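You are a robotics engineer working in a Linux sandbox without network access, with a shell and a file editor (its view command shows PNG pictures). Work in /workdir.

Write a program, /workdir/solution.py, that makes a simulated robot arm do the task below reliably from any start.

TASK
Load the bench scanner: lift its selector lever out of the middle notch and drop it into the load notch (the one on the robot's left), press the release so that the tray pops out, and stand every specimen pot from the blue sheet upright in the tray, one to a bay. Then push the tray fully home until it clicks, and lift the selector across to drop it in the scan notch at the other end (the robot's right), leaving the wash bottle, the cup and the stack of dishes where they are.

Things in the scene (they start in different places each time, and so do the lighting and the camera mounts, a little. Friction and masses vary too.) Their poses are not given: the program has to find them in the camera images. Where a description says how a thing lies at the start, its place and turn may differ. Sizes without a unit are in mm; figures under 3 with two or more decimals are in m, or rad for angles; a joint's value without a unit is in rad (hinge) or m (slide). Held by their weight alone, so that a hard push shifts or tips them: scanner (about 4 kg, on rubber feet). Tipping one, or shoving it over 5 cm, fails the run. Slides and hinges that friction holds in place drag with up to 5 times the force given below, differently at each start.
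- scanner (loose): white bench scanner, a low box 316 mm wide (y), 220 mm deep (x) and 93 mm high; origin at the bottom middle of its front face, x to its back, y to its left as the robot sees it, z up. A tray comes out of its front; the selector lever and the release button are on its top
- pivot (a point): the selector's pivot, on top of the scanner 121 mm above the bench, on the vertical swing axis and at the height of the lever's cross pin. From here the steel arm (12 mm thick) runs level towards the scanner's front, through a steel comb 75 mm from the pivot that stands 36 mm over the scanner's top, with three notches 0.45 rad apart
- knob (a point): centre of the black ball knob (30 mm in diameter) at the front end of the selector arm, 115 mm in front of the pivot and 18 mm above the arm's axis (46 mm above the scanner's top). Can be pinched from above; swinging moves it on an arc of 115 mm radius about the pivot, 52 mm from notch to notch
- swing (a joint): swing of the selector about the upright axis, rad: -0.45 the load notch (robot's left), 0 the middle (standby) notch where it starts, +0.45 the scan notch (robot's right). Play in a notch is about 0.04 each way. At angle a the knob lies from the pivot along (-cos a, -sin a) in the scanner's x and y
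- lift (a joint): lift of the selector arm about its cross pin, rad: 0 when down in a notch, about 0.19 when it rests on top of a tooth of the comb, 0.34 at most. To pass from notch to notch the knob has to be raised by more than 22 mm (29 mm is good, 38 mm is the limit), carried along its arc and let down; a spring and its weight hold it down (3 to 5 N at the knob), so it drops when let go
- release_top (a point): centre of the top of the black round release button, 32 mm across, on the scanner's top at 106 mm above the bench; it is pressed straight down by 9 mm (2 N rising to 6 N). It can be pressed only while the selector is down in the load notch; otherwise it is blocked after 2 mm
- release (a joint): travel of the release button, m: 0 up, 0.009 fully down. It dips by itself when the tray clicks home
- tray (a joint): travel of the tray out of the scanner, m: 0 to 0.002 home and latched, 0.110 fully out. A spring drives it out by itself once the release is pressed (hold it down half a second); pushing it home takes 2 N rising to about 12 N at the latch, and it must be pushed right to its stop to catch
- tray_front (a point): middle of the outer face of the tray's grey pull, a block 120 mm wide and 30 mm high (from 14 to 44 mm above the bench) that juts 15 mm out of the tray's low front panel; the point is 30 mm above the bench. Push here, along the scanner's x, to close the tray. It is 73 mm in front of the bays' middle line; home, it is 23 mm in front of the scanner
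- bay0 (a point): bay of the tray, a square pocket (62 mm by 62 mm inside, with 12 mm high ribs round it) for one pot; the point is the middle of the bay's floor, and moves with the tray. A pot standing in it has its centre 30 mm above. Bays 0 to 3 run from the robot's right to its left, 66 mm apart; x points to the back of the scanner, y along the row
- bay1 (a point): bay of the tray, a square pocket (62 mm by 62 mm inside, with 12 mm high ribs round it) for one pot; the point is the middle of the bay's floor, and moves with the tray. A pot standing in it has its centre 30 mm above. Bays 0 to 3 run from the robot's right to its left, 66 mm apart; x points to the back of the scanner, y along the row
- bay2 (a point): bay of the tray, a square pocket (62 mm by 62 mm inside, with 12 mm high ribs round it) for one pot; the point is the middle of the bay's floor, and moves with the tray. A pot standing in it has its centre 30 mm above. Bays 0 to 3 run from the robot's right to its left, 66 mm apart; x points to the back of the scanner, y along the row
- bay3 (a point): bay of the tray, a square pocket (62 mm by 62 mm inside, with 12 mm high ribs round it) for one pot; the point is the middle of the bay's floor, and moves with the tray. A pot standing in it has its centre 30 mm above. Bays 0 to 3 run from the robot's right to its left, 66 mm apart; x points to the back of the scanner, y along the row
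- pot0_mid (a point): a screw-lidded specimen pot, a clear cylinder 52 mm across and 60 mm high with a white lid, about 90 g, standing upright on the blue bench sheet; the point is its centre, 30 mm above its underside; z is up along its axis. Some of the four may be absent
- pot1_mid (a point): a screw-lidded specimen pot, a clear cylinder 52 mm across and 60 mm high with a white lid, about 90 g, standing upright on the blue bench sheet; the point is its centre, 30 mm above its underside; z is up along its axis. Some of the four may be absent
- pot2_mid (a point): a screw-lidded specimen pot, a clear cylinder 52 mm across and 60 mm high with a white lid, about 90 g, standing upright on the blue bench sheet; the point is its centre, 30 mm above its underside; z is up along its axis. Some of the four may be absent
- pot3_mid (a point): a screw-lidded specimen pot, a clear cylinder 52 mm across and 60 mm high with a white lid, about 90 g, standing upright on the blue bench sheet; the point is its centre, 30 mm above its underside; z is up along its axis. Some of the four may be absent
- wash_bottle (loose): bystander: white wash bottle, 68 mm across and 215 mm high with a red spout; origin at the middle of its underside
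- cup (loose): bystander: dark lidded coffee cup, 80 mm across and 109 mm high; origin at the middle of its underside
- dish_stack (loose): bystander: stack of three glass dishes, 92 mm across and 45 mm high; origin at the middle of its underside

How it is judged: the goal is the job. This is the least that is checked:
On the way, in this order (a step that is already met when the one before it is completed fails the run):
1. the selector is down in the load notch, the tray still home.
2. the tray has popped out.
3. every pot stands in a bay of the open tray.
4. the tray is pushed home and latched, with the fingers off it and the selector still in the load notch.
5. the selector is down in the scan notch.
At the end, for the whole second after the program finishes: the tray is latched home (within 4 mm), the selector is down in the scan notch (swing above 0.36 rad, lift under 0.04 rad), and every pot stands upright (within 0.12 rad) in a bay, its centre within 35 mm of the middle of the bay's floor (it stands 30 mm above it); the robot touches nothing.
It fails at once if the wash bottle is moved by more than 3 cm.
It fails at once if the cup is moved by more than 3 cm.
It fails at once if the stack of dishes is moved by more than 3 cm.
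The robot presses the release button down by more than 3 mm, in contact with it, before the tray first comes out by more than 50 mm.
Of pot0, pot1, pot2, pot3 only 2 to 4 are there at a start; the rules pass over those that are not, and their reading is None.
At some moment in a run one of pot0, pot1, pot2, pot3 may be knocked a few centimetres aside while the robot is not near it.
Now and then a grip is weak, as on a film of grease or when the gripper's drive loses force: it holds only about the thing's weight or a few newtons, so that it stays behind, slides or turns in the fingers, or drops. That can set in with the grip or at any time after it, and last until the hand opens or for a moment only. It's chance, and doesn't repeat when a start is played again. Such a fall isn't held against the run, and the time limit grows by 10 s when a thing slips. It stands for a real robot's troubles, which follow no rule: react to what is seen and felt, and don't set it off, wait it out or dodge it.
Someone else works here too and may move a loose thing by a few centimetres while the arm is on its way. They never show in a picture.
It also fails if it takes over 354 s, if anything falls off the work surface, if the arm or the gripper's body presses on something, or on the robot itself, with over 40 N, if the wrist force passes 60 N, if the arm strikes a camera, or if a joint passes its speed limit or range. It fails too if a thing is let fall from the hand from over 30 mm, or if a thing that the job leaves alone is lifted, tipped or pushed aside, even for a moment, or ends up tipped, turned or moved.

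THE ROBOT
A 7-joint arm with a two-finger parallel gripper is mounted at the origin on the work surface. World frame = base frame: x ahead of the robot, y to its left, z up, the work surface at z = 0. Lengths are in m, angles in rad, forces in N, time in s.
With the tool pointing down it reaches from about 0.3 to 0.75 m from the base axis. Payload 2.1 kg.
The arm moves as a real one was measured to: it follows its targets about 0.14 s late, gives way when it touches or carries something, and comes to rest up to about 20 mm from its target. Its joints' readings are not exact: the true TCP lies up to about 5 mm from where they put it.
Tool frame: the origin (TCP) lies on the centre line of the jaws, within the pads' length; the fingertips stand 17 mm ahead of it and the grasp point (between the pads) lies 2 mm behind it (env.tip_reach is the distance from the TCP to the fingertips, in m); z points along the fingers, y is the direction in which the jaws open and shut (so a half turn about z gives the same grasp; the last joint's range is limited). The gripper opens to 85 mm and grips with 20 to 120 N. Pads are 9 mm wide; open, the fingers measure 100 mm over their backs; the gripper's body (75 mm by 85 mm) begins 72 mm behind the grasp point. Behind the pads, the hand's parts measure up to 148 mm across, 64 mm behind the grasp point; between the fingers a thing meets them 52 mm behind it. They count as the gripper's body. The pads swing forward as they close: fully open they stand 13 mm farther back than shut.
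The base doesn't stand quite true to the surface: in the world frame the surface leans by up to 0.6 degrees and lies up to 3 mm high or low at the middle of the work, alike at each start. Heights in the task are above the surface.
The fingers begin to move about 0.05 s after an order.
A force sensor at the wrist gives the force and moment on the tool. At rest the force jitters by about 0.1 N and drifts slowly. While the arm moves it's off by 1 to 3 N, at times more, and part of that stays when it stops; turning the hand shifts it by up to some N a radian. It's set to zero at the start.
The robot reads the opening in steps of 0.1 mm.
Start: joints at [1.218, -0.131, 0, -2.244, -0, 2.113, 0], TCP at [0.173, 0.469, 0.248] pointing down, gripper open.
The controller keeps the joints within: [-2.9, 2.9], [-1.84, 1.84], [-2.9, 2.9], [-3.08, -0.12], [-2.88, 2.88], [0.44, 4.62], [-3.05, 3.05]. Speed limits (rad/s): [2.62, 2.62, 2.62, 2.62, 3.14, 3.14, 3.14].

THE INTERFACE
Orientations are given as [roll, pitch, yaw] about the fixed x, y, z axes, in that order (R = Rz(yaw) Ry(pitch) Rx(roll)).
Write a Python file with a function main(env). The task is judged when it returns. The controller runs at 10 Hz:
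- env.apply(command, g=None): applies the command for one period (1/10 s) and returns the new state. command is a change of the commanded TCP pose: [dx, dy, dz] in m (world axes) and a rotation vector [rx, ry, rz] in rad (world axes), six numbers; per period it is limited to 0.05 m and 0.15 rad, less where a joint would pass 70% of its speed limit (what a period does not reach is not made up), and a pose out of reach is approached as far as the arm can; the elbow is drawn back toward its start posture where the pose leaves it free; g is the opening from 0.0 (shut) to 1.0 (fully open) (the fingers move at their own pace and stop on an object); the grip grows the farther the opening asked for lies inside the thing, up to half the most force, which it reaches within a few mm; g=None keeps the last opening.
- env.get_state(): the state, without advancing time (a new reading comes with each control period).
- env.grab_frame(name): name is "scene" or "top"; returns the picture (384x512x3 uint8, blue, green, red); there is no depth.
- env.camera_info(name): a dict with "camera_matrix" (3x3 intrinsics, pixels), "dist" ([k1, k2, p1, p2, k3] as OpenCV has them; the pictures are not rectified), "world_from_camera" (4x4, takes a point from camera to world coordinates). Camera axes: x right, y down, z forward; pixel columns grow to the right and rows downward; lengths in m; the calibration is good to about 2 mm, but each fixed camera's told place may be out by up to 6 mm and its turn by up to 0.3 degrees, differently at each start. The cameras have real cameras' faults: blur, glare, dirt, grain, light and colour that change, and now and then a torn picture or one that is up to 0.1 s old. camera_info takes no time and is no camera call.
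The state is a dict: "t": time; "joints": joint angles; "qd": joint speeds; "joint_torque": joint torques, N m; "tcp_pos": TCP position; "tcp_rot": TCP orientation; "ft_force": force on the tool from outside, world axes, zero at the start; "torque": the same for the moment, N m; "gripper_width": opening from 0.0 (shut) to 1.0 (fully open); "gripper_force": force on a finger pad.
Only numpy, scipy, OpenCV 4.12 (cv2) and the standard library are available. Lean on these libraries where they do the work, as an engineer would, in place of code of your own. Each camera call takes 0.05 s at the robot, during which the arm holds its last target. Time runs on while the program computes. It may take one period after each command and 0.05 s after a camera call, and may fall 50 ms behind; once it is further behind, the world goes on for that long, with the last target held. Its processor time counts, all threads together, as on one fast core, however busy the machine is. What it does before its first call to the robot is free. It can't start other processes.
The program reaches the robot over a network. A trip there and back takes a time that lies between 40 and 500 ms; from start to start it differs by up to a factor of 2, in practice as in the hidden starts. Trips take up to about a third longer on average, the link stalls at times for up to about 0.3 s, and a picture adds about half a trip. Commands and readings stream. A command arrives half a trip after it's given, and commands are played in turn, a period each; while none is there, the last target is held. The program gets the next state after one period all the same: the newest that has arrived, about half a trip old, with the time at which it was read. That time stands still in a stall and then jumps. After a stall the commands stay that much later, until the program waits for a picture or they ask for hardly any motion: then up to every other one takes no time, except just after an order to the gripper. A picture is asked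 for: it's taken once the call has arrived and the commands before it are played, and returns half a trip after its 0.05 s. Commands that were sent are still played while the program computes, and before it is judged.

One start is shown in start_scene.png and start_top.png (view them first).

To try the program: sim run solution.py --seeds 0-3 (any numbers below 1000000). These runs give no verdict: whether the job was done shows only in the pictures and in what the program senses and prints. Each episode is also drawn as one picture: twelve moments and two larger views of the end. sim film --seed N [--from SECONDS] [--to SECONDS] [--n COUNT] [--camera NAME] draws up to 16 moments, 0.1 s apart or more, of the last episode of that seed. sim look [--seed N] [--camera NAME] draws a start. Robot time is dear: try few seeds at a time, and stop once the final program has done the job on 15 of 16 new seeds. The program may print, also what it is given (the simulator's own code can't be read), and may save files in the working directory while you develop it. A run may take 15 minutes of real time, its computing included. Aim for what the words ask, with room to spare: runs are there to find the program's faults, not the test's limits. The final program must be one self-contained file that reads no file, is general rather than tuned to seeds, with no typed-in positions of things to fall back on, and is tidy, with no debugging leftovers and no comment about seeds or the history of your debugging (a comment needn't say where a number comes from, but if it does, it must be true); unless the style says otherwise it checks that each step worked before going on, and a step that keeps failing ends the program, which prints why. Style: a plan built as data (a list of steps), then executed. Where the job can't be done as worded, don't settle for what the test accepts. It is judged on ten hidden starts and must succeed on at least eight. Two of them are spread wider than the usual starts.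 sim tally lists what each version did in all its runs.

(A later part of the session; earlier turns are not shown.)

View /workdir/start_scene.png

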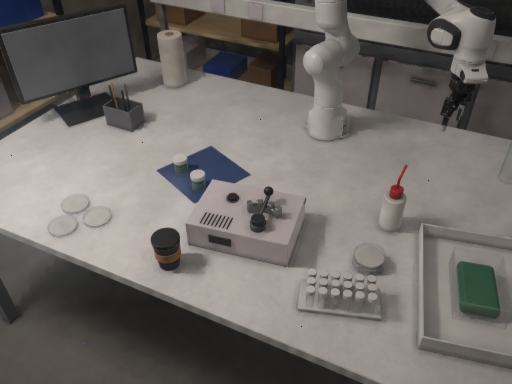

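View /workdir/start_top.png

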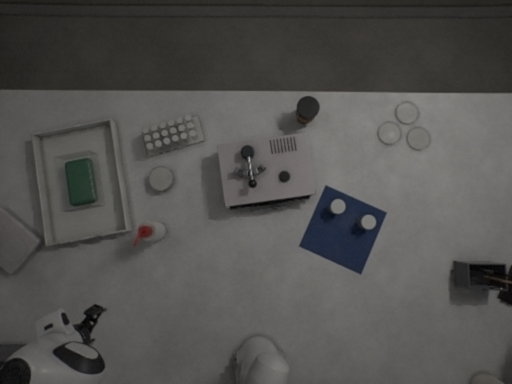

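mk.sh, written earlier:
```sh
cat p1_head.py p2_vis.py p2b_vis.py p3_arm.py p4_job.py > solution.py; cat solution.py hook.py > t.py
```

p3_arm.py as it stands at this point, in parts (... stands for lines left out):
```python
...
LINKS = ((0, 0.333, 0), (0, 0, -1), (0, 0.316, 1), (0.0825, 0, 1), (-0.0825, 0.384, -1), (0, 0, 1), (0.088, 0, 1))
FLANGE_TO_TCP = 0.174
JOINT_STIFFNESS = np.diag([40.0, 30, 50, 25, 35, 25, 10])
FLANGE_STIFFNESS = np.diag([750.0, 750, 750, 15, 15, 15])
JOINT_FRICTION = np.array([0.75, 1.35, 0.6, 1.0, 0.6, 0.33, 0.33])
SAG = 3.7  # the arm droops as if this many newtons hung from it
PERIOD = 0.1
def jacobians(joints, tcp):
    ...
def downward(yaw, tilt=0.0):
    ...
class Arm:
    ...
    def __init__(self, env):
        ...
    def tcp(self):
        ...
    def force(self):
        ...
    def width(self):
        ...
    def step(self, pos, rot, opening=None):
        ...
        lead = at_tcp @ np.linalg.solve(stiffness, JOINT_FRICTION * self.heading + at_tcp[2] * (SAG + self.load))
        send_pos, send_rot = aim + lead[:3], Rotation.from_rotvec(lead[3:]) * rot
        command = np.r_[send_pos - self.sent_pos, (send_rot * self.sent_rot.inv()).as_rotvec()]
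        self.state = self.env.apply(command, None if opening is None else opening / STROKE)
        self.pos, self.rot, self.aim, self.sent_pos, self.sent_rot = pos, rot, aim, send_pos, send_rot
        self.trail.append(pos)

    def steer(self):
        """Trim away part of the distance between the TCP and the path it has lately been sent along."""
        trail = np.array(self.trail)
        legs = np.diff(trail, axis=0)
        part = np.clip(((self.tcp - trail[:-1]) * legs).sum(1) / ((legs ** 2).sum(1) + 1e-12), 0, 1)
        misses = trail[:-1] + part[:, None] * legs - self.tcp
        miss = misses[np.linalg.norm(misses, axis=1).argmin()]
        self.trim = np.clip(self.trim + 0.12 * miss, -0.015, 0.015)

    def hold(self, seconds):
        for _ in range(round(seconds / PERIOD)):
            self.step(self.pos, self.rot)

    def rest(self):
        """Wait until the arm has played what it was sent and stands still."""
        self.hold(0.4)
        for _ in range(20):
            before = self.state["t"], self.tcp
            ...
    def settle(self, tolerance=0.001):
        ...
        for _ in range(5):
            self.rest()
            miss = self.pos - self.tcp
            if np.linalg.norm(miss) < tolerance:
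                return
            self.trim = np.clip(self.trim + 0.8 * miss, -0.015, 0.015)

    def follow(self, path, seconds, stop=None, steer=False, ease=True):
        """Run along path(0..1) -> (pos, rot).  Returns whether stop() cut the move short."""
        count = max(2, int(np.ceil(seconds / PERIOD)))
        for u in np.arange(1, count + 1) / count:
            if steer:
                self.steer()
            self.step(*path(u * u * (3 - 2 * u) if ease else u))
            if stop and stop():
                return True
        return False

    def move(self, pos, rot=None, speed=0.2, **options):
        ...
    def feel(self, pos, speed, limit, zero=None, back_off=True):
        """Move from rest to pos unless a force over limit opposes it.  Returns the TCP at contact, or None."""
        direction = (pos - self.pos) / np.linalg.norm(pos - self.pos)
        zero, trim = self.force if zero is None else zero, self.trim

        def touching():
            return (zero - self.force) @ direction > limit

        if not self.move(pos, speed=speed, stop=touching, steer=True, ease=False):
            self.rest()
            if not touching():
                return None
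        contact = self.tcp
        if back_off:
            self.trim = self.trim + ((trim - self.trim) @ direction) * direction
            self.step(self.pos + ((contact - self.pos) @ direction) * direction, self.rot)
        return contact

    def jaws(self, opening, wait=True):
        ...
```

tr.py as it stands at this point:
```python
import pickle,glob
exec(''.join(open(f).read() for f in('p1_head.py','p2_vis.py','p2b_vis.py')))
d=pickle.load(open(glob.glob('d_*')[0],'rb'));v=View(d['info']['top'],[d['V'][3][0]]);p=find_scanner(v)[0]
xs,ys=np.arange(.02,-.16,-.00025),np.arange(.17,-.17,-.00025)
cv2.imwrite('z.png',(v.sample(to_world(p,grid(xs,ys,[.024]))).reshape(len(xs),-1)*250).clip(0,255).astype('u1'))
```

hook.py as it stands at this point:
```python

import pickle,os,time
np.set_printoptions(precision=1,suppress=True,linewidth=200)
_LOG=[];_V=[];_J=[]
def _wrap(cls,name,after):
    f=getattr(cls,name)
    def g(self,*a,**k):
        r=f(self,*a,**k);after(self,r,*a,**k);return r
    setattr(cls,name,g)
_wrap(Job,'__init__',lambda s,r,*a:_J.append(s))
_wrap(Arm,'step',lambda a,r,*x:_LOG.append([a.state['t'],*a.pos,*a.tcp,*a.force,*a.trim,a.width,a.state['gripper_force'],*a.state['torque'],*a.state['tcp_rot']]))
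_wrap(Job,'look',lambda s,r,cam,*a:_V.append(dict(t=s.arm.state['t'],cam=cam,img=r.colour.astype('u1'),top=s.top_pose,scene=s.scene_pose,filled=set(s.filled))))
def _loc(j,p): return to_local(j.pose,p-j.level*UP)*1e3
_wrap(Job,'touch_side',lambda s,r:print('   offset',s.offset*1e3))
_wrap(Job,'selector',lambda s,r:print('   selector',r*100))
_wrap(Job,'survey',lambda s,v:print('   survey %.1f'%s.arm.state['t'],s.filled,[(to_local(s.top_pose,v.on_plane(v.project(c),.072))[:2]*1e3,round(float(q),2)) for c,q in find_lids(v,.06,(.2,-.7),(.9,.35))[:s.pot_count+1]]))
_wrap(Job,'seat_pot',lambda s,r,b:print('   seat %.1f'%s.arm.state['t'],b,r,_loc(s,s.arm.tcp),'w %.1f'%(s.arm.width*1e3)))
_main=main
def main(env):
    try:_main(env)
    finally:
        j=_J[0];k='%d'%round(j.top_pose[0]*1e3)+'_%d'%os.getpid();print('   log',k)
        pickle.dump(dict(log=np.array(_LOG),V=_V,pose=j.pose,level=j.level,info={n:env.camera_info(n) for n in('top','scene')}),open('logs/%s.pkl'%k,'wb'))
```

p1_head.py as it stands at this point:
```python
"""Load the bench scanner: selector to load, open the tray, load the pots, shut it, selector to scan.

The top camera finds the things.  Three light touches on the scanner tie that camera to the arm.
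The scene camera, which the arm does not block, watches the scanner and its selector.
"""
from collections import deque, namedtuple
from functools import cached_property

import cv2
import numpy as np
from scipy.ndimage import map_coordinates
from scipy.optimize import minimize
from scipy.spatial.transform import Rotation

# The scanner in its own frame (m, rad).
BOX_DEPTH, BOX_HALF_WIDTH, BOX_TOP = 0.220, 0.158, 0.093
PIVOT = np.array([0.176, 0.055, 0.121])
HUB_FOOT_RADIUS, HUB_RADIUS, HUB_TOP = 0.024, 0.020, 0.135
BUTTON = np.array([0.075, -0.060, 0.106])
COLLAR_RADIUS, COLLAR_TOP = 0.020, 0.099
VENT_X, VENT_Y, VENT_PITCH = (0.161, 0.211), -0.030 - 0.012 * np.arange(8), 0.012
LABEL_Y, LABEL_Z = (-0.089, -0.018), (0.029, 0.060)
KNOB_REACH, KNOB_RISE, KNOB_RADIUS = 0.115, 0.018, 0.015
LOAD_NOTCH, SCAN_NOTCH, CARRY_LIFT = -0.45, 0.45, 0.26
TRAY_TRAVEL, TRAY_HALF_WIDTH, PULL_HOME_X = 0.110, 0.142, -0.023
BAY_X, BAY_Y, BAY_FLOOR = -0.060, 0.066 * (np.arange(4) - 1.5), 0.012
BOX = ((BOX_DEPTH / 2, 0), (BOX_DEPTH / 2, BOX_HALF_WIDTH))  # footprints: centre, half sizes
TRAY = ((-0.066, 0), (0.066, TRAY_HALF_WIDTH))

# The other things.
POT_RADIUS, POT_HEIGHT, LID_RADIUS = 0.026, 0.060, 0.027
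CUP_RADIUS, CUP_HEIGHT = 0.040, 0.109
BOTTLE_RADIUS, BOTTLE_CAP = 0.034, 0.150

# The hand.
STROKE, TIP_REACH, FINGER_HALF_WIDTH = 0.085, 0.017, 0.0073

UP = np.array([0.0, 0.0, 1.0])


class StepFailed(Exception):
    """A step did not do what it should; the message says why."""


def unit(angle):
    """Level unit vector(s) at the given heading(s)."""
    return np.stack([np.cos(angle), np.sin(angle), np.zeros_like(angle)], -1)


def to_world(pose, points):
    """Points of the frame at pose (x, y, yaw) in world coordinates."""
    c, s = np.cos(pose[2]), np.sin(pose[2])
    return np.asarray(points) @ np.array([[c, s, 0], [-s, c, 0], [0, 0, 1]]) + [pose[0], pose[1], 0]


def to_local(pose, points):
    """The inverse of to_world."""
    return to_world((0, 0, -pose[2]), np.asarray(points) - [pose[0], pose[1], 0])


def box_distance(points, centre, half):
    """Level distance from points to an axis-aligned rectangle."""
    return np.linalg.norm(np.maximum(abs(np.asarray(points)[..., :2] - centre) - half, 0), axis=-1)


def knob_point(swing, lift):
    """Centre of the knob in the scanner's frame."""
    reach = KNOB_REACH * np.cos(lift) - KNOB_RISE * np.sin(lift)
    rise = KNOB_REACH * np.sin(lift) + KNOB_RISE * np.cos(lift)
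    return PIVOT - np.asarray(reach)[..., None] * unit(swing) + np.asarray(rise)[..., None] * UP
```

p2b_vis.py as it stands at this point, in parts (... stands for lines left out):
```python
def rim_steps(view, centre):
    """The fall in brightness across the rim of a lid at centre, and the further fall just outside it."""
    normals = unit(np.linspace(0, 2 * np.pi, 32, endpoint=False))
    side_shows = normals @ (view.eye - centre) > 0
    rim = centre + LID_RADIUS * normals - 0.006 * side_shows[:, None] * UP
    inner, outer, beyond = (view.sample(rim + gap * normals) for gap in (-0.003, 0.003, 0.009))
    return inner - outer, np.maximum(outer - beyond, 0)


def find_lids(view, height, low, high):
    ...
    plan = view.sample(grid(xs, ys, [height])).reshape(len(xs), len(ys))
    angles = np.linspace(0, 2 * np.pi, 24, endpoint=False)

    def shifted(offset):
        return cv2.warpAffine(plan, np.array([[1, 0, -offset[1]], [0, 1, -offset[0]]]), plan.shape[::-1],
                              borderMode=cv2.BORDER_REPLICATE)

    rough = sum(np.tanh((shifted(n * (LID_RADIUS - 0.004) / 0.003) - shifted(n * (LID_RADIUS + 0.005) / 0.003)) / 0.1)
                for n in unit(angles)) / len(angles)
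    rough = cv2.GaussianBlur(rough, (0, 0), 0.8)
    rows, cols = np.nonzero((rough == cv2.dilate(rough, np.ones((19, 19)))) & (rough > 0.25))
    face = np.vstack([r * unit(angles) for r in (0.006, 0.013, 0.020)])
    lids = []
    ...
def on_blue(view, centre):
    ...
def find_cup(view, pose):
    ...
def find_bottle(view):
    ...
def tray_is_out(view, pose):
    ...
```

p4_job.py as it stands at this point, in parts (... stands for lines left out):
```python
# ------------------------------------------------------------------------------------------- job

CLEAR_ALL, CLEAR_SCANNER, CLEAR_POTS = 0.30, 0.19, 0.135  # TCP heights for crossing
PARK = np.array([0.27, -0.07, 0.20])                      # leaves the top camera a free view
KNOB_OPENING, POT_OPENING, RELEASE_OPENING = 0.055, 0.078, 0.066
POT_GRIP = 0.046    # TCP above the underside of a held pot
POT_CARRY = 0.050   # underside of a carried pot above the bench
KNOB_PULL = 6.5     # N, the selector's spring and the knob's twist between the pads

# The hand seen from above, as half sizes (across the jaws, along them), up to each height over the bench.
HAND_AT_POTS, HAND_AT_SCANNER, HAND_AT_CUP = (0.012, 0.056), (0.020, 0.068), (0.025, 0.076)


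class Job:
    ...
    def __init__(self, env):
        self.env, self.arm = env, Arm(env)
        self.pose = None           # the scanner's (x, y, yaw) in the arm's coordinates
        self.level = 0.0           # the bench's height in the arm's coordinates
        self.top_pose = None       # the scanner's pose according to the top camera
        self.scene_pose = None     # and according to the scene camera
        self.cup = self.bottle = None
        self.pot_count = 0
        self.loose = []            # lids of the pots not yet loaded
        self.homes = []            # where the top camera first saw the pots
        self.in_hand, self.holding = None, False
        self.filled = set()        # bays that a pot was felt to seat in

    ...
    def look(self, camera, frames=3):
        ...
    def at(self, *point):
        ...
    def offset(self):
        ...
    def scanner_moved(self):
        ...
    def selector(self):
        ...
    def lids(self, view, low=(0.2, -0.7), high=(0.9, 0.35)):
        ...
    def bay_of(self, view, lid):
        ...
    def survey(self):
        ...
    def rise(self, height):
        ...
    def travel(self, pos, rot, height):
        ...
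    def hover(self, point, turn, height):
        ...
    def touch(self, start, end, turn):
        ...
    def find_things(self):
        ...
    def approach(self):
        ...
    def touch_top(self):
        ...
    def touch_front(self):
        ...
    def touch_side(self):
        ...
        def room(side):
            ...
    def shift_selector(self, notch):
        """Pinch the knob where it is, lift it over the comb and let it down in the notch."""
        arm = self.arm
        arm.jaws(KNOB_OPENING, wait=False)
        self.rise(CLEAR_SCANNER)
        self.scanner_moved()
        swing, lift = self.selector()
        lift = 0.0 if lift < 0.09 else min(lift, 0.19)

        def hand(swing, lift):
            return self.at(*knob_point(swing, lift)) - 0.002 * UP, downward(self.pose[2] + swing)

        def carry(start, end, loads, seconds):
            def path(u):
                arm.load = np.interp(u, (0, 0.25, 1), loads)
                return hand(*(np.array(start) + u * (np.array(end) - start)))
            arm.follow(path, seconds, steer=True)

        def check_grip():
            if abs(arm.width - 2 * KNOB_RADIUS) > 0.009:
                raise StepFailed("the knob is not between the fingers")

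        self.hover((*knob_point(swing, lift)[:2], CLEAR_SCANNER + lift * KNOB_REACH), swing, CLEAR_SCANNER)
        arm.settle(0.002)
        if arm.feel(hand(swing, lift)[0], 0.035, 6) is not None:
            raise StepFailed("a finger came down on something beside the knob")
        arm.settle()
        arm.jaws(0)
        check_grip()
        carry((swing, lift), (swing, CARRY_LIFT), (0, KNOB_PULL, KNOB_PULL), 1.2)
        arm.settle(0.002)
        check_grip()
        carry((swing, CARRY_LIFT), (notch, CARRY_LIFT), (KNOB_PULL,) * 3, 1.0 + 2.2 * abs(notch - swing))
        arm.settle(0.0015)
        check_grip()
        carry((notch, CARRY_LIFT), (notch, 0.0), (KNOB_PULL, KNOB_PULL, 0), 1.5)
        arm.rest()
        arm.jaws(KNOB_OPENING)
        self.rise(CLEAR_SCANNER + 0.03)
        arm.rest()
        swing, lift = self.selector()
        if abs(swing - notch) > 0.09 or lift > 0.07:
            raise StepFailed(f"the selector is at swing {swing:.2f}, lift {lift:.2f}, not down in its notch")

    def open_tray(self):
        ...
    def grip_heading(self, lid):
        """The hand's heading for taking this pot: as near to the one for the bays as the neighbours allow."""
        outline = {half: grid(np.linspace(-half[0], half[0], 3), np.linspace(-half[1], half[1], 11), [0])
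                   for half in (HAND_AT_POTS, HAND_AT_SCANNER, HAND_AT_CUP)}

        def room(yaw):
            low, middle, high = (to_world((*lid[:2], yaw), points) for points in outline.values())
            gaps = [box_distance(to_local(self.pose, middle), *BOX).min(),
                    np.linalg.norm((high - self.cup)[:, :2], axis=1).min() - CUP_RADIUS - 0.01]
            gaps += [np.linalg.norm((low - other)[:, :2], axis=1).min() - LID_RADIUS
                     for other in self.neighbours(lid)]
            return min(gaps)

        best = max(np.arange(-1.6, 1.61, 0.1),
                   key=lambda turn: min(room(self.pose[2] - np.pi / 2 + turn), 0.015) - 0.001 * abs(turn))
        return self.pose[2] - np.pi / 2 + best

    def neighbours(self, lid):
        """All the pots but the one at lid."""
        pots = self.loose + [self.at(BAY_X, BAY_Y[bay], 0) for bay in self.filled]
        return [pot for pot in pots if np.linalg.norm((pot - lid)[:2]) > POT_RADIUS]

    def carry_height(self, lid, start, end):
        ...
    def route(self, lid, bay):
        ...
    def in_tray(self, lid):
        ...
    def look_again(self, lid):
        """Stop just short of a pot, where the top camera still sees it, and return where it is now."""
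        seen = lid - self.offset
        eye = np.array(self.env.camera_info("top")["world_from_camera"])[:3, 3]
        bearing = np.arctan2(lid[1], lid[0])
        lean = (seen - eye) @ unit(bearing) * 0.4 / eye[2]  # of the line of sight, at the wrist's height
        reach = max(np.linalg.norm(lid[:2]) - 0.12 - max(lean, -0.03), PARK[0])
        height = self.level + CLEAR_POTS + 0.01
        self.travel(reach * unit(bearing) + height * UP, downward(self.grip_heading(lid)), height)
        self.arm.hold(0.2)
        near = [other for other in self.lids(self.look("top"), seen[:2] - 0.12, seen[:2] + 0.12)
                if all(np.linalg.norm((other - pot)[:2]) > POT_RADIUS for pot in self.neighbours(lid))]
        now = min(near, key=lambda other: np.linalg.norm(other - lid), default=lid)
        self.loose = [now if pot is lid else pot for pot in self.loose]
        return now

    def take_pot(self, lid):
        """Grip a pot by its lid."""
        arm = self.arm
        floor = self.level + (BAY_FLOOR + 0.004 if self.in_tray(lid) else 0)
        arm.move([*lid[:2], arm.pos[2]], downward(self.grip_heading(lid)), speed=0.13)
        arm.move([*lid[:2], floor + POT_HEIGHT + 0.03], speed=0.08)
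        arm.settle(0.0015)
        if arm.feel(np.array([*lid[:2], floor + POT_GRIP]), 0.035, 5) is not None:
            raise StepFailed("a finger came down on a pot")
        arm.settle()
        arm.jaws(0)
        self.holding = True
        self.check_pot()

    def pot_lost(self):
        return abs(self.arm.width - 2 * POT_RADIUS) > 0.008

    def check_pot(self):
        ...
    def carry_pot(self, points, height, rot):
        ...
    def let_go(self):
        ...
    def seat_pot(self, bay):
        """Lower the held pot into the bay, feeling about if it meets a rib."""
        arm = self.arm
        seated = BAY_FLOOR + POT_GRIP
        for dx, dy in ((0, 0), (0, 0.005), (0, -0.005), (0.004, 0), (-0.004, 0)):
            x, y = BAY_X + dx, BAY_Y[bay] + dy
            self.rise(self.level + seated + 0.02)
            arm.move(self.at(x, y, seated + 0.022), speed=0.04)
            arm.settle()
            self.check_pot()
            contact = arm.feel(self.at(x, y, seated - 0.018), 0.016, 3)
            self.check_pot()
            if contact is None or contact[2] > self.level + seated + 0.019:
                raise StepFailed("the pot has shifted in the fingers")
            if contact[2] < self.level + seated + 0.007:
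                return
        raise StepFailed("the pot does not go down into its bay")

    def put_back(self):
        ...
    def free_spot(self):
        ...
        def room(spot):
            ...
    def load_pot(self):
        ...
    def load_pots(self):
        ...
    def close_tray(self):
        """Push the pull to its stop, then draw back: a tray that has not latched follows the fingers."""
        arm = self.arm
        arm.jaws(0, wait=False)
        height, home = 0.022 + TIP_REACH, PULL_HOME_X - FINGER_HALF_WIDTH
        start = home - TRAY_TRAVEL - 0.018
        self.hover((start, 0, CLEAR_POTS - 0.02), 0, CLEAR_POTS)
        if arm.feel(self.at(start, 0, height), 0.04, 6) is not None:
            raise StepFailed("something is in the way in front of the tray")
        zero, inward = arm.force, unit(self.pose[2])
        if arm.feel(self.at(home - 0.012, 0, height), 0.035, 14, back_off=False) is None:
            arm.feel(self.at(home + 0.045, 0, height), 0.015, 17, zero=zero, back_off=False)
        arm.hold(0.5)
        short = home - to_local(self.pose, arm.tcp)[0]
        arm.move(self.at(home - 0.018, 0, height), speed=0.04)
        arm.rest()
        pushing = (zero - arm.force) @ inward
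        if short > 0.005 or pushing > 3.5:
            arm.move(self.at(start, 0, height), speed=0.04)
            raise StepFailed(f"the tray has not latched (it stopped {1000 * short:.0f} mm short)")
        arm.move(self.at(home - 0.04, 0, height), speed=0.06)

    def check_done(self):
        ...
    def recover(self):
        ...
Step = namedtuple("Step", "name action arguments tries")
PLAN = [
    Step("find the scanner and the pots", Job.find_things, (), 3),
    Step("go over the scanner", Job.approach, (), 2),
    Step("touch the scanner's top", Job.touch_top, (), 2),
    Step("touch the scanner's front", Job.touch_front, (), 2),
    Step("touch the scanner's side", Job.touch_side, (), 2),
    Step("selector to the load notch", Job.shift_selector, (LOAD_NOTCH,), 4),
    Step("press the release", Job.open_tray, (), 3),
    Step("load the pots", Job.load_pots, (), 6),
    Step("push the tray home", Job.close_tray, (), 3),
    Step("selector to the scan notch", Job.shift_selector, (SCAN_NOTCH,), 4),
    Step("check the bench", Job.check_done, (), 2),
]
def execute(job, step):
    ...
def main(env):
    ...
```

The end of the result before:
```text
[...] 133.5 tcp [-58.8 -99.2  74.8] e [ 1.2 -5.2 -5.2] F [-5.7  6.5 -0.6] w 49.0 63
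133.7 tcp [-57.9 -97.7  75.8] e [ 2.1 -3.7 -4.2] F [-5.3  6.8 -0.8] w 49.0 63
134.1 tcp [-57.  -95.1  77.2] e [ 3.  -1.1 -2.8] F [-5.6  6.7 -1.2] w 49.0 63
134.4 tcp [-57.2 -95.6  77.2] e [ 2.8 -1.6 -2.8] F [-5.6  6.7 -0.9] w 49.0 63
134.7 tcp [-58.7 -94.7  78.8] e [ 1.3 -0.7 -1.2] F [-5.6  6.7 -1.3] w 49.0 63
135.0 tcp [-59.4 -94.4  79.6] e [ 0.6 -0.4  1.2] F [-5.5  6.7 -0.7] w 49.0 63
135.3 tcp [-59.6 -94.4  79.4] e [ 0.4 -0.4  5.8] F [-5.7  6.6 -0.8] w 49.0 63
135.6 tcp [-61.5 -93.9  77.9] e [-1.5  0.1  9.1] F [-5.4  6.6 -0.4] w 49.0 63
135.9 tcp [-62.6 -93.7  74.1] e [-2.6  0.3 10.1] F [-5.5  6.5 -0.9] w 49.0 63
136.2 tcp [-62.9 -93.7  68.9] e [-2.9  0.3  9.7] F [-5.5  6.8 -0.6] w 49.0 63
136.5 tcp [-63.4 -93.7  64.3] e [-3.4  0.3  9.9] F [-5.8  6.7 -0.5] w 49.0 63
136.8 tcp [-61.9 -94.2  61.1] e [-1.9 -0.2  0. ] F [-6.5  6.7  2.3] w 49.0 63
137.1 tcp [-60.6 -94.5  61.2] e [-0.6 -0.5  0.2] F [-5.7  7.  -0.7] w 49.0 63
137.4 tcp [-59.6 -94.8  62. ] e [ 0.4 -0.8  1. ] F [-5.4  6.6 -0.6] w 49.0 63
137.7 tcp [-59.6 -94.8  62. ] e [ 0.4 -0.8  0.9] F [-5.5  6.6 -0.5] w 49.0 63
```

```bash
cd /workdir; python3 - <<'E'
s=open('p3_arm.py').read()
a=s.index("    def steer");b=s.index("    def hold")
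s=s[:a]+'''    def steer(self):
        """Trim away part of the TCP's distance to the side of the path it has lately been sent along."""
        trail = np.array(self.trail)
        legs = np.diff(trail, axis=0)
        squares = (legs ** 2).sum(1) + 1e-12
        part = ((self.tcp - trail[:-1]) * legs).sum(1) / squares
        nearest = np.linalg.norm(trail[:-1] + np.clip(part, 0, 1)[:, None] * legs - self.tcp, axis=1).argmin()
        miss = trail[nearest] - self.tcp
        miss -= legs[-1] * (miss @ legs[-1]) / squares[-1]
        miss += (np.clip(part[nearest], 0, 1) * legs[nearest]) @ (np.eye(3) - np.outer(legs[-1], legs[-1]) / squares[-1])
        self.trim = np.clip(self.trim + 0.12 * miss, -0.015, 0.015)

'''+s[b:]
a=s.index("        squares = (legs");b=s.index("        self.trim = np.clip(self.trim + 0.12")
s=s[:a]+'''        squares = (legs ** 2).sum(1) + 1e-12
        part = np.clip(((self.tcp - trail[:-1]) * legs).sum(1) / squares, 0, 1)
        misses = trail[:-1] + part[:, None] * legs - self.tcp
        miss = misses[np.linalg.norm(misses, axis=1).argmin()]
        miss -= legs[-1] * (miss @ legs[-1]) / squares[-1]
'''+s[b:]
s=s.replace("stop=None, steer=False, ease=True","stop=None, steer=lambda: False, ease=True").replace("            if steer:\n","            if steer():\n")
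s=s.replace('''Returns whether stop() cut the move short."""''','''steering while steer() holds.  Returns whether stop() cut it short."""''').replace("(pos, rot).  steering","(pos, rot), steering")
s=s.replace("zero, trim = self.force if zero is None else zero, self.trim","zero = self.force if zero is None else zero")
s=s.replace("""        if not self.move(pos, speed=speed, stop=touching, steer=True, ease=False):""","""        def free():
            return np.linalg.norm(self.force - zero) < 2

        if not self.move(pos, speed=speed, stop=touching, steer=free, ease=False):""")
s=s.replace("            self.trim = self.trim + ((trim - self.trim) @ direction) * direction\n","")
open('p3_arm.py','w').write(s)
s=open('p4_job.py').read()
s=s.replace("steer=True","steer=lambda: True")
open('p4_job.py','w').write(s)
E
sh mk.sh; cat > x1.py <<'E'
def probes(j):
    h=BOX_TOP+TIP_REACH
    for turn,dz in((0,.012),(0,.004),(-np.pi/2,.012),(np.pi/2,.012),(-2.9,.012)):
        print('front',turn,dz,j.touch((-0.025,-0.05,h-dz),(0.02,-0.05,h-dz),turn)*1e3,j.arm.state['tcp_rot']*1e3)
    for side,turn,dz in((-1,-np.pi/2,.012),(-1,-np.pi/2,.004),(-1,np.pi/2,.012),(-1,0,.012),(1,-np.pi/2,.012),(1,0,.012)):
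        j.rise(.19);j.travel(j.at(.05,side*.18,.19),j.arm.rot,.19)
        print('side',side,turn,dz,j.touch((.05,side*.183,h-dz),(.05,side*.14,h-dz),turn)*1e3,j.arm.state['tcp_rot']*1e3)
PLAN=PLAN[:5]+[Step('x',probes,(),1)]
E
cat t.py x1.py > x.py; sim run x.py --seeds 1
```

```text
seed 1: ran (83.29 s, 0.29 s of it while the program computed)
  peaks (forces smoothed over 0.04 s; joint_speed as a share of its limit): {'wrist_N': 13.77, 'joint_speed': 0.7}; upsets: ['pot1 knocked at 38.7 s']
  printed:
    3 pots to load
      0.0 s  find the scanner and the pots: done
      6.5 s  go over the scanner: done
     12.4 s  touch the scanner's top: done
     19.7 s  touch the scanner's front: done
     28.2 s  touch the scanner's side: done
    front 0 0.012 [ -7.4 -50.5  98. ] [3129.8    3.   239. ]
    front 0 0.004 [ -5.5 -49.8 105.9] [3136.2    4.6  239. ]
    front -1.5707963267948966 0.012 [ -7.7 -49.9  98. ] [ 3139.5     6.7 -1343.3]
    front 1.5707963267948966 0.012 [ -7.7 -50.5  98. ] [-3136.7    10.8  1809.4]
    front -2.9 0.012 [ -7.7 -49.4  99.2] [ 3127.2   -15.8 -2782.5]
     81.8 s  x: failed, the fingers did not meet the scanner
    giving up: 'x' failed 1 times
       log 585_3911
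seed 1 drawn, picture: /workdir/pics/film_28_1.png
1 run
```

```bash
cd /workdir; cat > tr.py <<'E'
import pickle,glob
exec(''.join(open(f).read() for f in('p1_head.py','p2_vis.py','p2b_vis.py')))
o=[]
for k in('510_20883','590_20881','506_20882'):
  d=pickle.load(open('logs/%s.pkl'%k,'rb'));e=[e for e in d['V'] if e['cam']=='top' and len(e['filled'])==2][0]
  v=View(d['info']['top'],[e['img']]);p=e['top'];print((find_scanner(v)[0]-p)*1e3)
  xs,ys=np.arange(.02,-.15,-.00033333),np.arange(.16,-.16,-.00033333);r=[]
  for z in(.024,.072):
    im=cv2.cvtColor((v.sample(to_world(p,grid(xs,ys,[z]))).reshape(len(xs),-1)*240).clip(0,255).astype('u1'),8)
    for y in BAY_Y:
      c=np.array([(.16-y)*3000,(.02+.06)*3000]).astype(int);cv2.rectangle(im,c-93,c+93,(0,0,255))
    r.append(im)
  o.append(np.hstack(r))
cv2.imwrite('z.png',np.vstack(o))
E
python3 tr.py
```

View /workdir/z.png

```text
[ 0.34346836  0.52230291 -2.55403894]
[-0.20037473  0.21101647 -0.95589462]
[ 0.42970888  0.22752141 -2.60074488]
```

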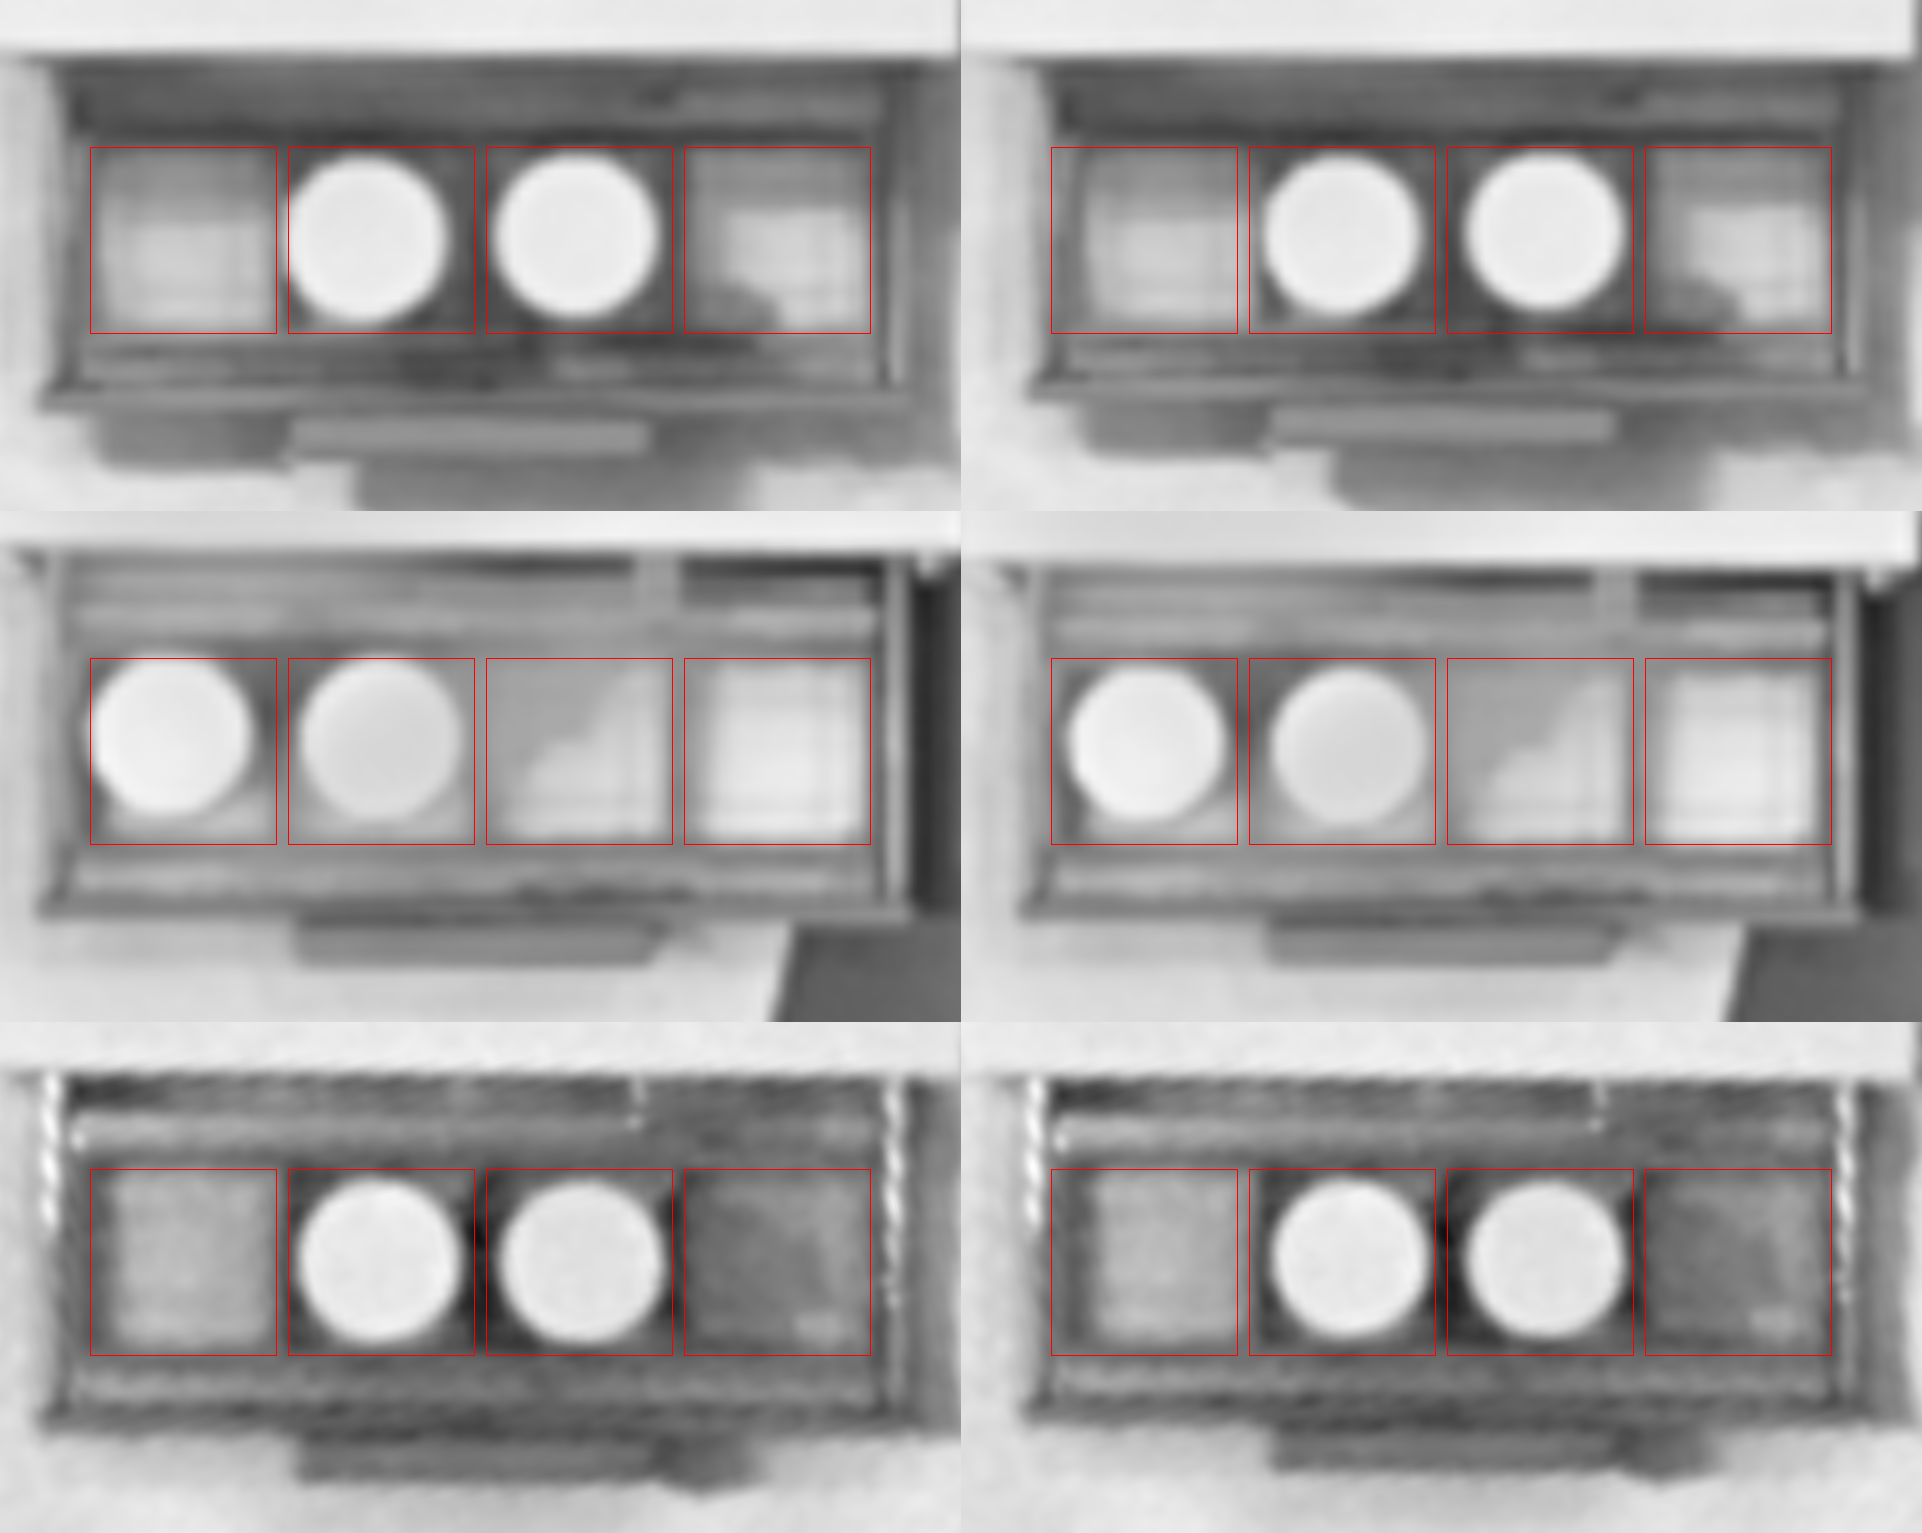

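```bash
cd /workdir; python3 - <<'E'
s=open('p1_head.py').read()
s=s.replace("POT_RADIUS, POT_HEIGHT, LID_RADIUS = 0.026, 0.060, 0.027","POT_RADIUS, POT_HEIGHT = 0.026, 0.060").replace("BOTTLE_RADIUS, BOTTLE_CAP = 0.034, 0.150","BOTTLE_CAP = 0.150")
open('p1_head.py','w').write(s)
s=open('p2b_vis.py').read().replace("LID_RADIUS","POT_RADIUS");open('p2b_vis.py','w').write(s)
s=open('p4_job.py').read().replace("LID_RADIUS","POT_RADIUS")
s=s.replace('''as near to the one for the bays as the neighbours allow."""''','''as the neighbours allow, the jaws close along the line from
        the top camera, since a pot's place is least certain that way and closing centres it."""''').replace('"""The hand\'s heading for taking this pot: as','"""The hand\'s heading for this pot.  As far as').replace("As far as the neighbours","As far as its neighbours").replace("As far as as","As far as")
a=s.index("        best = max(np.arange(-1.6");b=s.index("    def neighbours")
s=s[:a]+'''        away = lid - self.eye
        wanted = np.arctan2(away[1], away[0]) + np.pi / 2
        return max(np.arange(-2.4, 0.75, 0.1), key=lambda yaw: min(room(yaw), 0.015) - 0.002 * abs(np.sin(yaw - wanted)))

'''+s[b:]
s=s.replace("""        eye = np.array(self.env.camera_info("top")["world_from_camera"])[:3, 3]
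""","").replace("(seen - eye) @ unit(bearing) * 0.4 / eye[2]","(seen - self.eye) @ unit(bearing) * 0.4 / self.eye[2]")
s=s.replace("""        self.pose = None  ""","""        self.eye = np.array(env.camera_info("top")["world_from_camera"])[:3, 3]
        self.pose = None  """)
s=s.replace("x, y = BAY_X + dx, BAY_Y[bay] + dy","x, y = BAY_X - SEAT_LEAD + dx, BAY_Y[bay] + dy")
s=s.replace("KNOB_PULL = 6.5 ","SEAT_LEAD = 0.002   # a pot comes to stand about this far behind where the arm puts it\nKNOB_PULL = 6.5 ")
s=s.replace("""        arm.jaws(0)
        self.holding = True
        self.check_pot()
""","""        arm.jaws(0)
        if abs(arm.width - 2 * POT_RADIUS) > 0.008:
            raise StepFailed(f"the fingers did not close on the pot (opening {1000 * arm.width:.0f} mm)")
        self.holding = True
""")
s=s.replace("return abs(self.arm.width - 2 * POT_RADIUS) > 0.008","return self.arm.width < POT_RADIUS")
s=s.replace("""f"the pot is not between the fingers (opening {1000 * self.arm.width:.0f} mm)\"""",'"the pot has slipped from the fingers"')
s=s.replace("""        if arm.feel(self.at(home - 0.012, 0, height), 0.035, 14, back_off=False) is None:
            arm.feel(self.at(home + 0.045, 0, height), 0.015, 17, zero=zero, back_off=False)
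""","""        if arm.feel(self.at(home - 0.005, 0, height), 0.035, 15, back_off=False) is None:
            arm.feel(self.at(home + 0.06, 0, height), 0.013, 16, zero=zero, back_off=False)
""")
s=s.replace("""        arm.move(self.at(home - 0.018, 0, height), speed=0.04)
        arm.rest()
""","""        arm.move(self.at(home - 0.022, 0, height), speed=0.04)
        arm.rest()
""").replace("        arm.move(self.at(home - 0.04, 0, height), speed=0.06)\n","")
s=s.replace("height, home = 0.022 + TIP_REACH","height, home = 0.024 + TIP_REACH")
open('p4_job.py','w').write(s)
E
cat >> hook.py <<'E'
_tio=tray_is_out
def tray_is_out(view,pose):
    ribs = grid(BAY_X + np.linspace(-0.026, 0.022, 7), (BAY_Y[1:] + BAY_Y[:-1]) / 2, [BAY_FLOOR + 0.008]);b=np.array([0, 0.016, 0])
    d,l,r=(view.sample(to_world(pose,p)) for p in(ribs,ribs+b,ribs-b));print('   ribs %.2f'%np.median(np.minimum(l,r)/d));return _tio(view,pose)
E
sed -i "s/print('   survey %.1f'%s.arm.state\['t'\],s.filled,\[.*/print('   survey %.1f'%s.arm.state['t'],s.filled,' '.join('%s%.2f'%(to_local(s.top_pose,v.on_plane(v.project(c),.072))[:2]*1e3,q) for c,q in find_lids(v,.06,(.2,-.7),(.9,.35))[:s.pot_count+1])))/" hook.py
sh mk.sh; mv logs/* old; sim run t.py --seeds 4-11 > r1.txt; grep -v -e "done$" -e drawn r1.txt; grep -c "check the bench: done" r1.txt
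```

```text
seed 4: ran (247.42 s, 1.49 s of it while the program computed)
  peaks (forces smoothed over 0.04 s; joint_speed as a share of its limit): {'wrist_N': 24.59, 'joint_speed': 0.5}
  printed:
    2 pots to load
       selector [ 0.5 -0.4]
       selector [-46.3  -1.2]
       survey 60.7 set() [-197.5 -370.1]0.96 [ -83.6 -408.4]0.95 [ -61.3 -286.7]0.94
       ribs 1.49
       seat 84.2 1 None [-62.1 -33.4  60.9] w 49.0
       survey 87.5 set() [ -83.5 -408.4]0.94 [ -61.3 -286.7]0.94 [-59.4 -29.2]0.52
    129.9 s  load the pots: failed, the pot does not go down into its bay
    the scanner has moved by 36 mm
       survey 141.8 set() [ -28.2 -451.8]0.96 [ -24.9 -328.8]0.95 [216.8 212.5]0.24
       seat 166.9 1 None [-60.7 -32.7  60.7] w 49.2
       survey 170.3 {1} [ -28.2 -451.8]0.95 [-58.2 -28.4]0.68 [216.8 212.5]0.27
       seat 199.6 0 None [ -62.1 -103.8   61.1] w 49.2
       survey 203.0 {0, 1} [-60.  -98.8]0.72 [-58.2 -28.5]0.68 [216.8 212.4]0.26
       selector [-46.4   0.3]
       selector [45.3 -0.5]
       survey 244.6 set() [104.2 -24. ]0.29 [216.8 212.5]0.27 [136.4 137.3]0.25
       ribs 0.97
       log 561_5046
seed 5: ran (162.58 s, 0.97 s of it while the program computed)
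  peaks (forces smoothed over 0.04 s; joint_speed as a share of its limit): {'wrist_N': 20.83, 'joint_speed': 0.48}; upsets: ['pot3 knocked at 54.2 s']
  printed:
    2 pots to load
       selector [-1.6  0.3]
       selector [-45.1  -0.1]
       survey 60.2 set() [ 107. -363.]0.97 [  -4.8 -308.2]0.96 [ 200.5 -140.3]0.19
       ribs 1.43
       seat 84.4 1 None [-62.3 -32.6  61. ] w 49.2
       survey 88.0 {1} [-60.4 -28.4]0.97 [ 106.8 -362.8]0.96 [-83.5 195.4]0.32
       seat 114.7 0 None [-61.5 -98.6  60.8] w 49.2
       survey 118.2 {0, 1} [-59.2 -93.2]0.98 [-60.5 -28.4]0.97 [-83.1 195.4]0.33
       selector [-45.4   0.7]
       selector [46.7  0.2]
       survey 160.0 set() [-83.1 195.8]0.33 [-292.1 -219.4]0.24 [ 59.4 -19.5]0.22
       ribs 1.00
       log 597_5048
seed 6: ran (225.91 s, 1.3 s of it while the program computed)
  peaks (forces smoothed over 0.04 s; joint_speed as a share of its limit): {'wrist_N': 20.07, 'joint_speed': 0.43}; upsets: ['pot0 knocked at 19.1 s']
  printed:
    4 pots to load
       selector [ 1.3 -1. ]
       selector [-46.6  -0.3]
       survey 62.0 set() [-152.2 -210.3]0.94 [-162.3 -272.5]0.93 [ -98.1 -381.7]0.86 [ -43.8 -271.3]0.72 [203.1  -0.9]0.22
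       ribs 1.46
       seat 85.2 3 None [-60.7  98.5  59.9] w 49.4
       survey 88.8 {3} [-61.9  99.2]0.95 [ -97.9 -381.6]0.93 [-162.2 -272.1]0.92 [ -44.  -271.2]0.70 [202.8  -1.4]0.29
       seat 114.0 2 None [-60.3  32.6  60.8] w 49.0
       survey 117.5 {2, 3} [-61.8  99.3]0.96 [-60.4  37.9]0.96 [-162.1 -272.1]0.93 [ -98.1 -381.8]0.84 [ 202.1 -141.2]0.22
       seat 140.5 1 None [-60.8 -33.6  60.5] w 49.0
       survey 143.9 {1, 2, 3} [-61.8  99.3]0.96 [-60.5  37.8]0.95 [-59.5 -27.9]0.95 [ -98.  -381.8]0.85 [202.3  -1.1]0.20
       seat 174.4 0 None [ -62.2 -104.1   60.8] w 48.8
       survey 177.9 {0, 1, 2, 3} [-61.8  99.2]0.96 [-59.4 -27.9]0.95 [-60.5  37.8]0.95 [-58.9 -98. ]0.85 [202.9  -0.9]0.19
       selector [-46.6  -0.3]
       selector [43.7 -0.6]
       survey 223.3 set() [304.4 -89.5]0.23 [ 202.  -141.4]0.20 [202.8  -1.1]0.19 [ -2.5 232.1]0.16 [204.1 104.2]0.15
       ribs 0.99
       log 522_5053
seed 7: ran (201.78 s, 1.2 s of it while the program computed)
  peaks (forces smoothed over 0.04 s; joint_speed as a share of its limit): {'wrist_N': 20.59, 'joint_speed': 0.47}; upsets: ['pot2 knocked at 29.2 s']
  printed:
    3 pots to load
       selector [-0.8 -0.4]
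       selector [-44.9  -0.4]
       survey 60.8 set() [  44.3 -415.1]0.96 [ -26.3 -410.3]0.95 [  58.  -276.6]0.95 [ 161.2 -376.5]0.26
       ribs 1.45
       seat 85.3 2 None [-62.5  32.7  61.2] w 49.0
       survey 89.1 {2} [-60.7  37.5]0.96 [  44.3 -415.1]0.96 [ -26.3 -410.2]0.95 [ 161.2 -376.5]0.28
       seat 114.6 1 None [-61.2 -33.5  61.4] w 48.6
       survey 118.2 {1, 2} [-59.3 -26.9]0.96 [-60.7  37.5]0.96 [  44.3 -415.1]0.95 [ 161.2 -376.5]0.29
       seat 150.8 0 None [ -62.1 -104.4   60.8] w 48.4
       survey 154.3 {0, 1, 2} [-58.3 -96.1]0.96 [-59.3 -26.9]0.96 [-60.6  37.4]0.95 [ 161.2 -376.5]0.29
       selector [-44.9  -0.4]
       selector [45.6 -0.5]
       survey 198.8 set() [ 161.1 -376.4]0.29 [  25.2 -134.2]0.22 [26.  28.5]0.19 [-36.8 256.6]0.14
       ribs 0.98
       log 593_5056
seed 8: ran (224.54 s, 1.53 s of it while the program computed)
  peaks (forces smoothed over 0.04 s; joint_speed as a share of its limit): {'wrist_N': 20.47, 'joint_speed': 0.48}; upsets: ['scanner was moved 16 mm at 6.5 s', 'pot3 knocked at 15.1 s']
  printed:
    4 pots to load
    the scanner has moved by 16 mm
       selector [ 2.5 -1.8]
       selector [-45.   -1.7]
       survey 61.7 set() [-131.6 -455.4]0.96 [-212.8 -308.4]0.95 [-242.4 -431.5]0.95 [ -94.5 -279. ]0.94 [204.5 121.5]0.15
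       ribs 1.42
       seat 84.5 3 None [-61.9  99.   61.1] w 49.3
       survey 88.4 {3} [-131.5 -455.5]0.96 [-242.4 -431.5]0.96 [-61.4 101.2]0.95 [-212.8 -308.5]0.95 [204.5 121.6]0.17
       seat 112.6 2 None [-61.3  32.3  59.9] w 49.2
       survey 116.5 {2, 3} [-131.5 -455.5]0.95 [-61.3 101.3]0.94 [-242.3 -431.4]0.94 [-60.6  35.6]0.94 [203.7  -1.6]0.16
       seat 139.9 1 None [-61.8 -33.   61.6] w 49.2
       survey 143.5 {1, 2, 3} [-61.2 101. ]0.95 [-60.4 -29.2]0.95 [-60.5  35.5]0.94 [-242.3 -431.4]0.94 [203.8  -1.7]0.16
       seat 176.1 0 None [ -62.5 -103.9   60.2] w 47.4
       survey 179.7 {0, 1, 2, 3} [-60.6 -96. ]0.97 [-60.5  35.5]0.97 [-60.3 -29.2]0.97 [-61.3 101.2]0.95 [ 152.2 -378.9]0.17
       selector [-44.9  -1.6]
       selector [46.2 -1.4]
       survey 221.8 set() [-336.6 -171.7]0.32 [-329.4  -95.3]0.24 [160.3  94.4]0.21 [105.8 -22.3]0.17 [203.8  -1.7]0.16
       ribs 0.98
       log 593_15574
seed 9: ran (213.25 s, 1.31 s of it while the program computed)
  peaks (forces smoothed over 0.04 s; joint_speed as a share of its limit): {'wrist_N': 20.95, 'joint_speed': 0.48}; upsets: ['scanner was moved 22 mm at 6.4 s', 'pot3 knocked at 37.9 s']
  printed:
    3 pots to load
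    the scanner has moved by 22 mm
       selector [ 1.4 -1.3]
       selector [-45.6  -1.3]
       survey 61.0 set() [ -21.3 -274.7]0.96 [-159.7 -319.7]0.95 [ -91.1 -414.4]0.95 [143.   17.9]0.22
       ribs 1.32
       seat 93.4 2 None [-61.8  28.1  60.6] w 48.6
       survey 96.7 {2} [-60.9  34.7]0.97 [ -91.  -414.2]0.95 [-159.7 -319.7]0.95 [113.1 138.4]0.22
       seat 128.8 1 None [-61.8 -37.6  60.2] w 47.5
       survey 132.1 {1, 2} [-61.   34.8]0.97 [-60.5 -28.3]0.97 [ -90.9 -414.2]0.95 [  24.  -135.7]0.24
       seat 163.9 0 None [ -61.9 -104.7   61. ] w 49.0
       survey 167.1 {0, 1, 2} [-61.1  34.8]0.97 [-60.4 -28.3]0.97 [-59.5 -99.7]0.96 [  23.8 -135.5]0.23
       selector [-45.6  -1.3]
       selector [44.7 -1.7]
       survey 210.4 set() [  24.3 -135.6]0.24 [-278.4  -78. ]0.23 [155.7  89.1]0.22 [115.1 -37.7]0.21
       ribs 1.00
       log 514_18221
seed 10: ran (210.85 s, 1.32 s of it while the program computed)
  peaks (forces smoothed over 0.04 s; joint_speed as a share of its limit): {'wrist_N': 19.7, 'joint_speed': 0.47}; upsets: ['pot1 knocked at 15.7 s']
  printed:
    4 pots to load
       selector [ 1. -1.]
       selector [-43.5  -1.3]
       survey 59.5 set() [ -52.4 -228.5]0.96 [  15.9 -246.2]0.95 [   2.4 -362.6]0.95 [-100.8 -336.1]0.89 [202.2  -2. ]0.32
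       ribs 1.41
       seat 82.3 3 None [-60.6  99.1  60.7] w 49.2
       survey 85.9 {3} [-60.1 102.8]0.97 [  16.  -246.1]0.96 [   2.4 -362.4]0.96 [-100.8 -336.1]0.90 [202.2  -2. ]0.36
       seat 111.4 2 None [-61.   33.   60.9] w 49.2
       survey 114.8 {2, 3} [-60.1 102.7]0.97 [-59.9  37.1]0.96 [   2.4 -362.4]0.93 [-100.8 -336.1]0.91 [202.2  -2. ]0.32
       seat 137.0 1 None [-61.9 -33.3  60.5] w 49.0
       survey 140.3 {1, 2, 3} [-60.1 102.7]0.97 [-60.   37.1]0.96 [-60.  -28.1]0.96 [   2.4 -362.4]0.94 [202.1  -2. ]0.34
       seat 164.2 0 None [-61.4 -99.6  60.9] w 49.0
       survey 167.5 {0, 1, 2, 3} [-60.  -28.1]0.97 [-60.1 102.7]0.96 [-60.  37.]0.96 [-59.3 -94.4]0.96 [202.1  -2. ]0.33
       selector [-43.6  -1.2]
       selector [46.1 -0.9]
       survey 208.2 set() [-264.3  -58. ]0.25 [140.6 -40.6]0.24 [202.   -1.8]0.23 [  25.  -134.7]0.22 [203.  101.6]0.17
       ribs 1.00
       log 544_20011
seed 11: ran (162.62 s, 0.96 s of it while the program computed)
  peaks (forces smoothed over 0.04 s; joint_speed as a share of its limit): {'wrist_N': 20.66, 'joint_speed': 0.48}; upsets: ['pot1 knocked at 22.5 s']
  printed:
    2 pots to load
       selector [-2.  -0.6]
       selector [-45.1  -0.9]
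       survey 60.7 set() [ 148.7 -346.5]0.97 [ 147.2 -455.5]0.96 [ 290.9 -301.8]0.28
       ribs 1.21
       seat 85.7 1 None [-60.4 -32.2  61.1] w 49.2
       survey 88.9 {1} [-59.3 -29.9]0.96 [ 147.2 -455.6]0.94 [ 290.6 -301.4]0.24
       seat 113.1 0 None [-60.4 -98.7  61.2] w 49.0
       survey 116.2 {0, 1} [-59.2 -29.8]0.97 [-58.6 -94.6]0.75 [ 290.8 -301.5]0.28
       selector [-45.2  -0.4]
       selector [45.2 -1.1]
       survey 159.6 set() [ 290.8 -301.5]0.31 [200.  139.4]0.27 [321.5 123. ]0.24
       ribs 0.99
       log 458_22118
8 run
8
```

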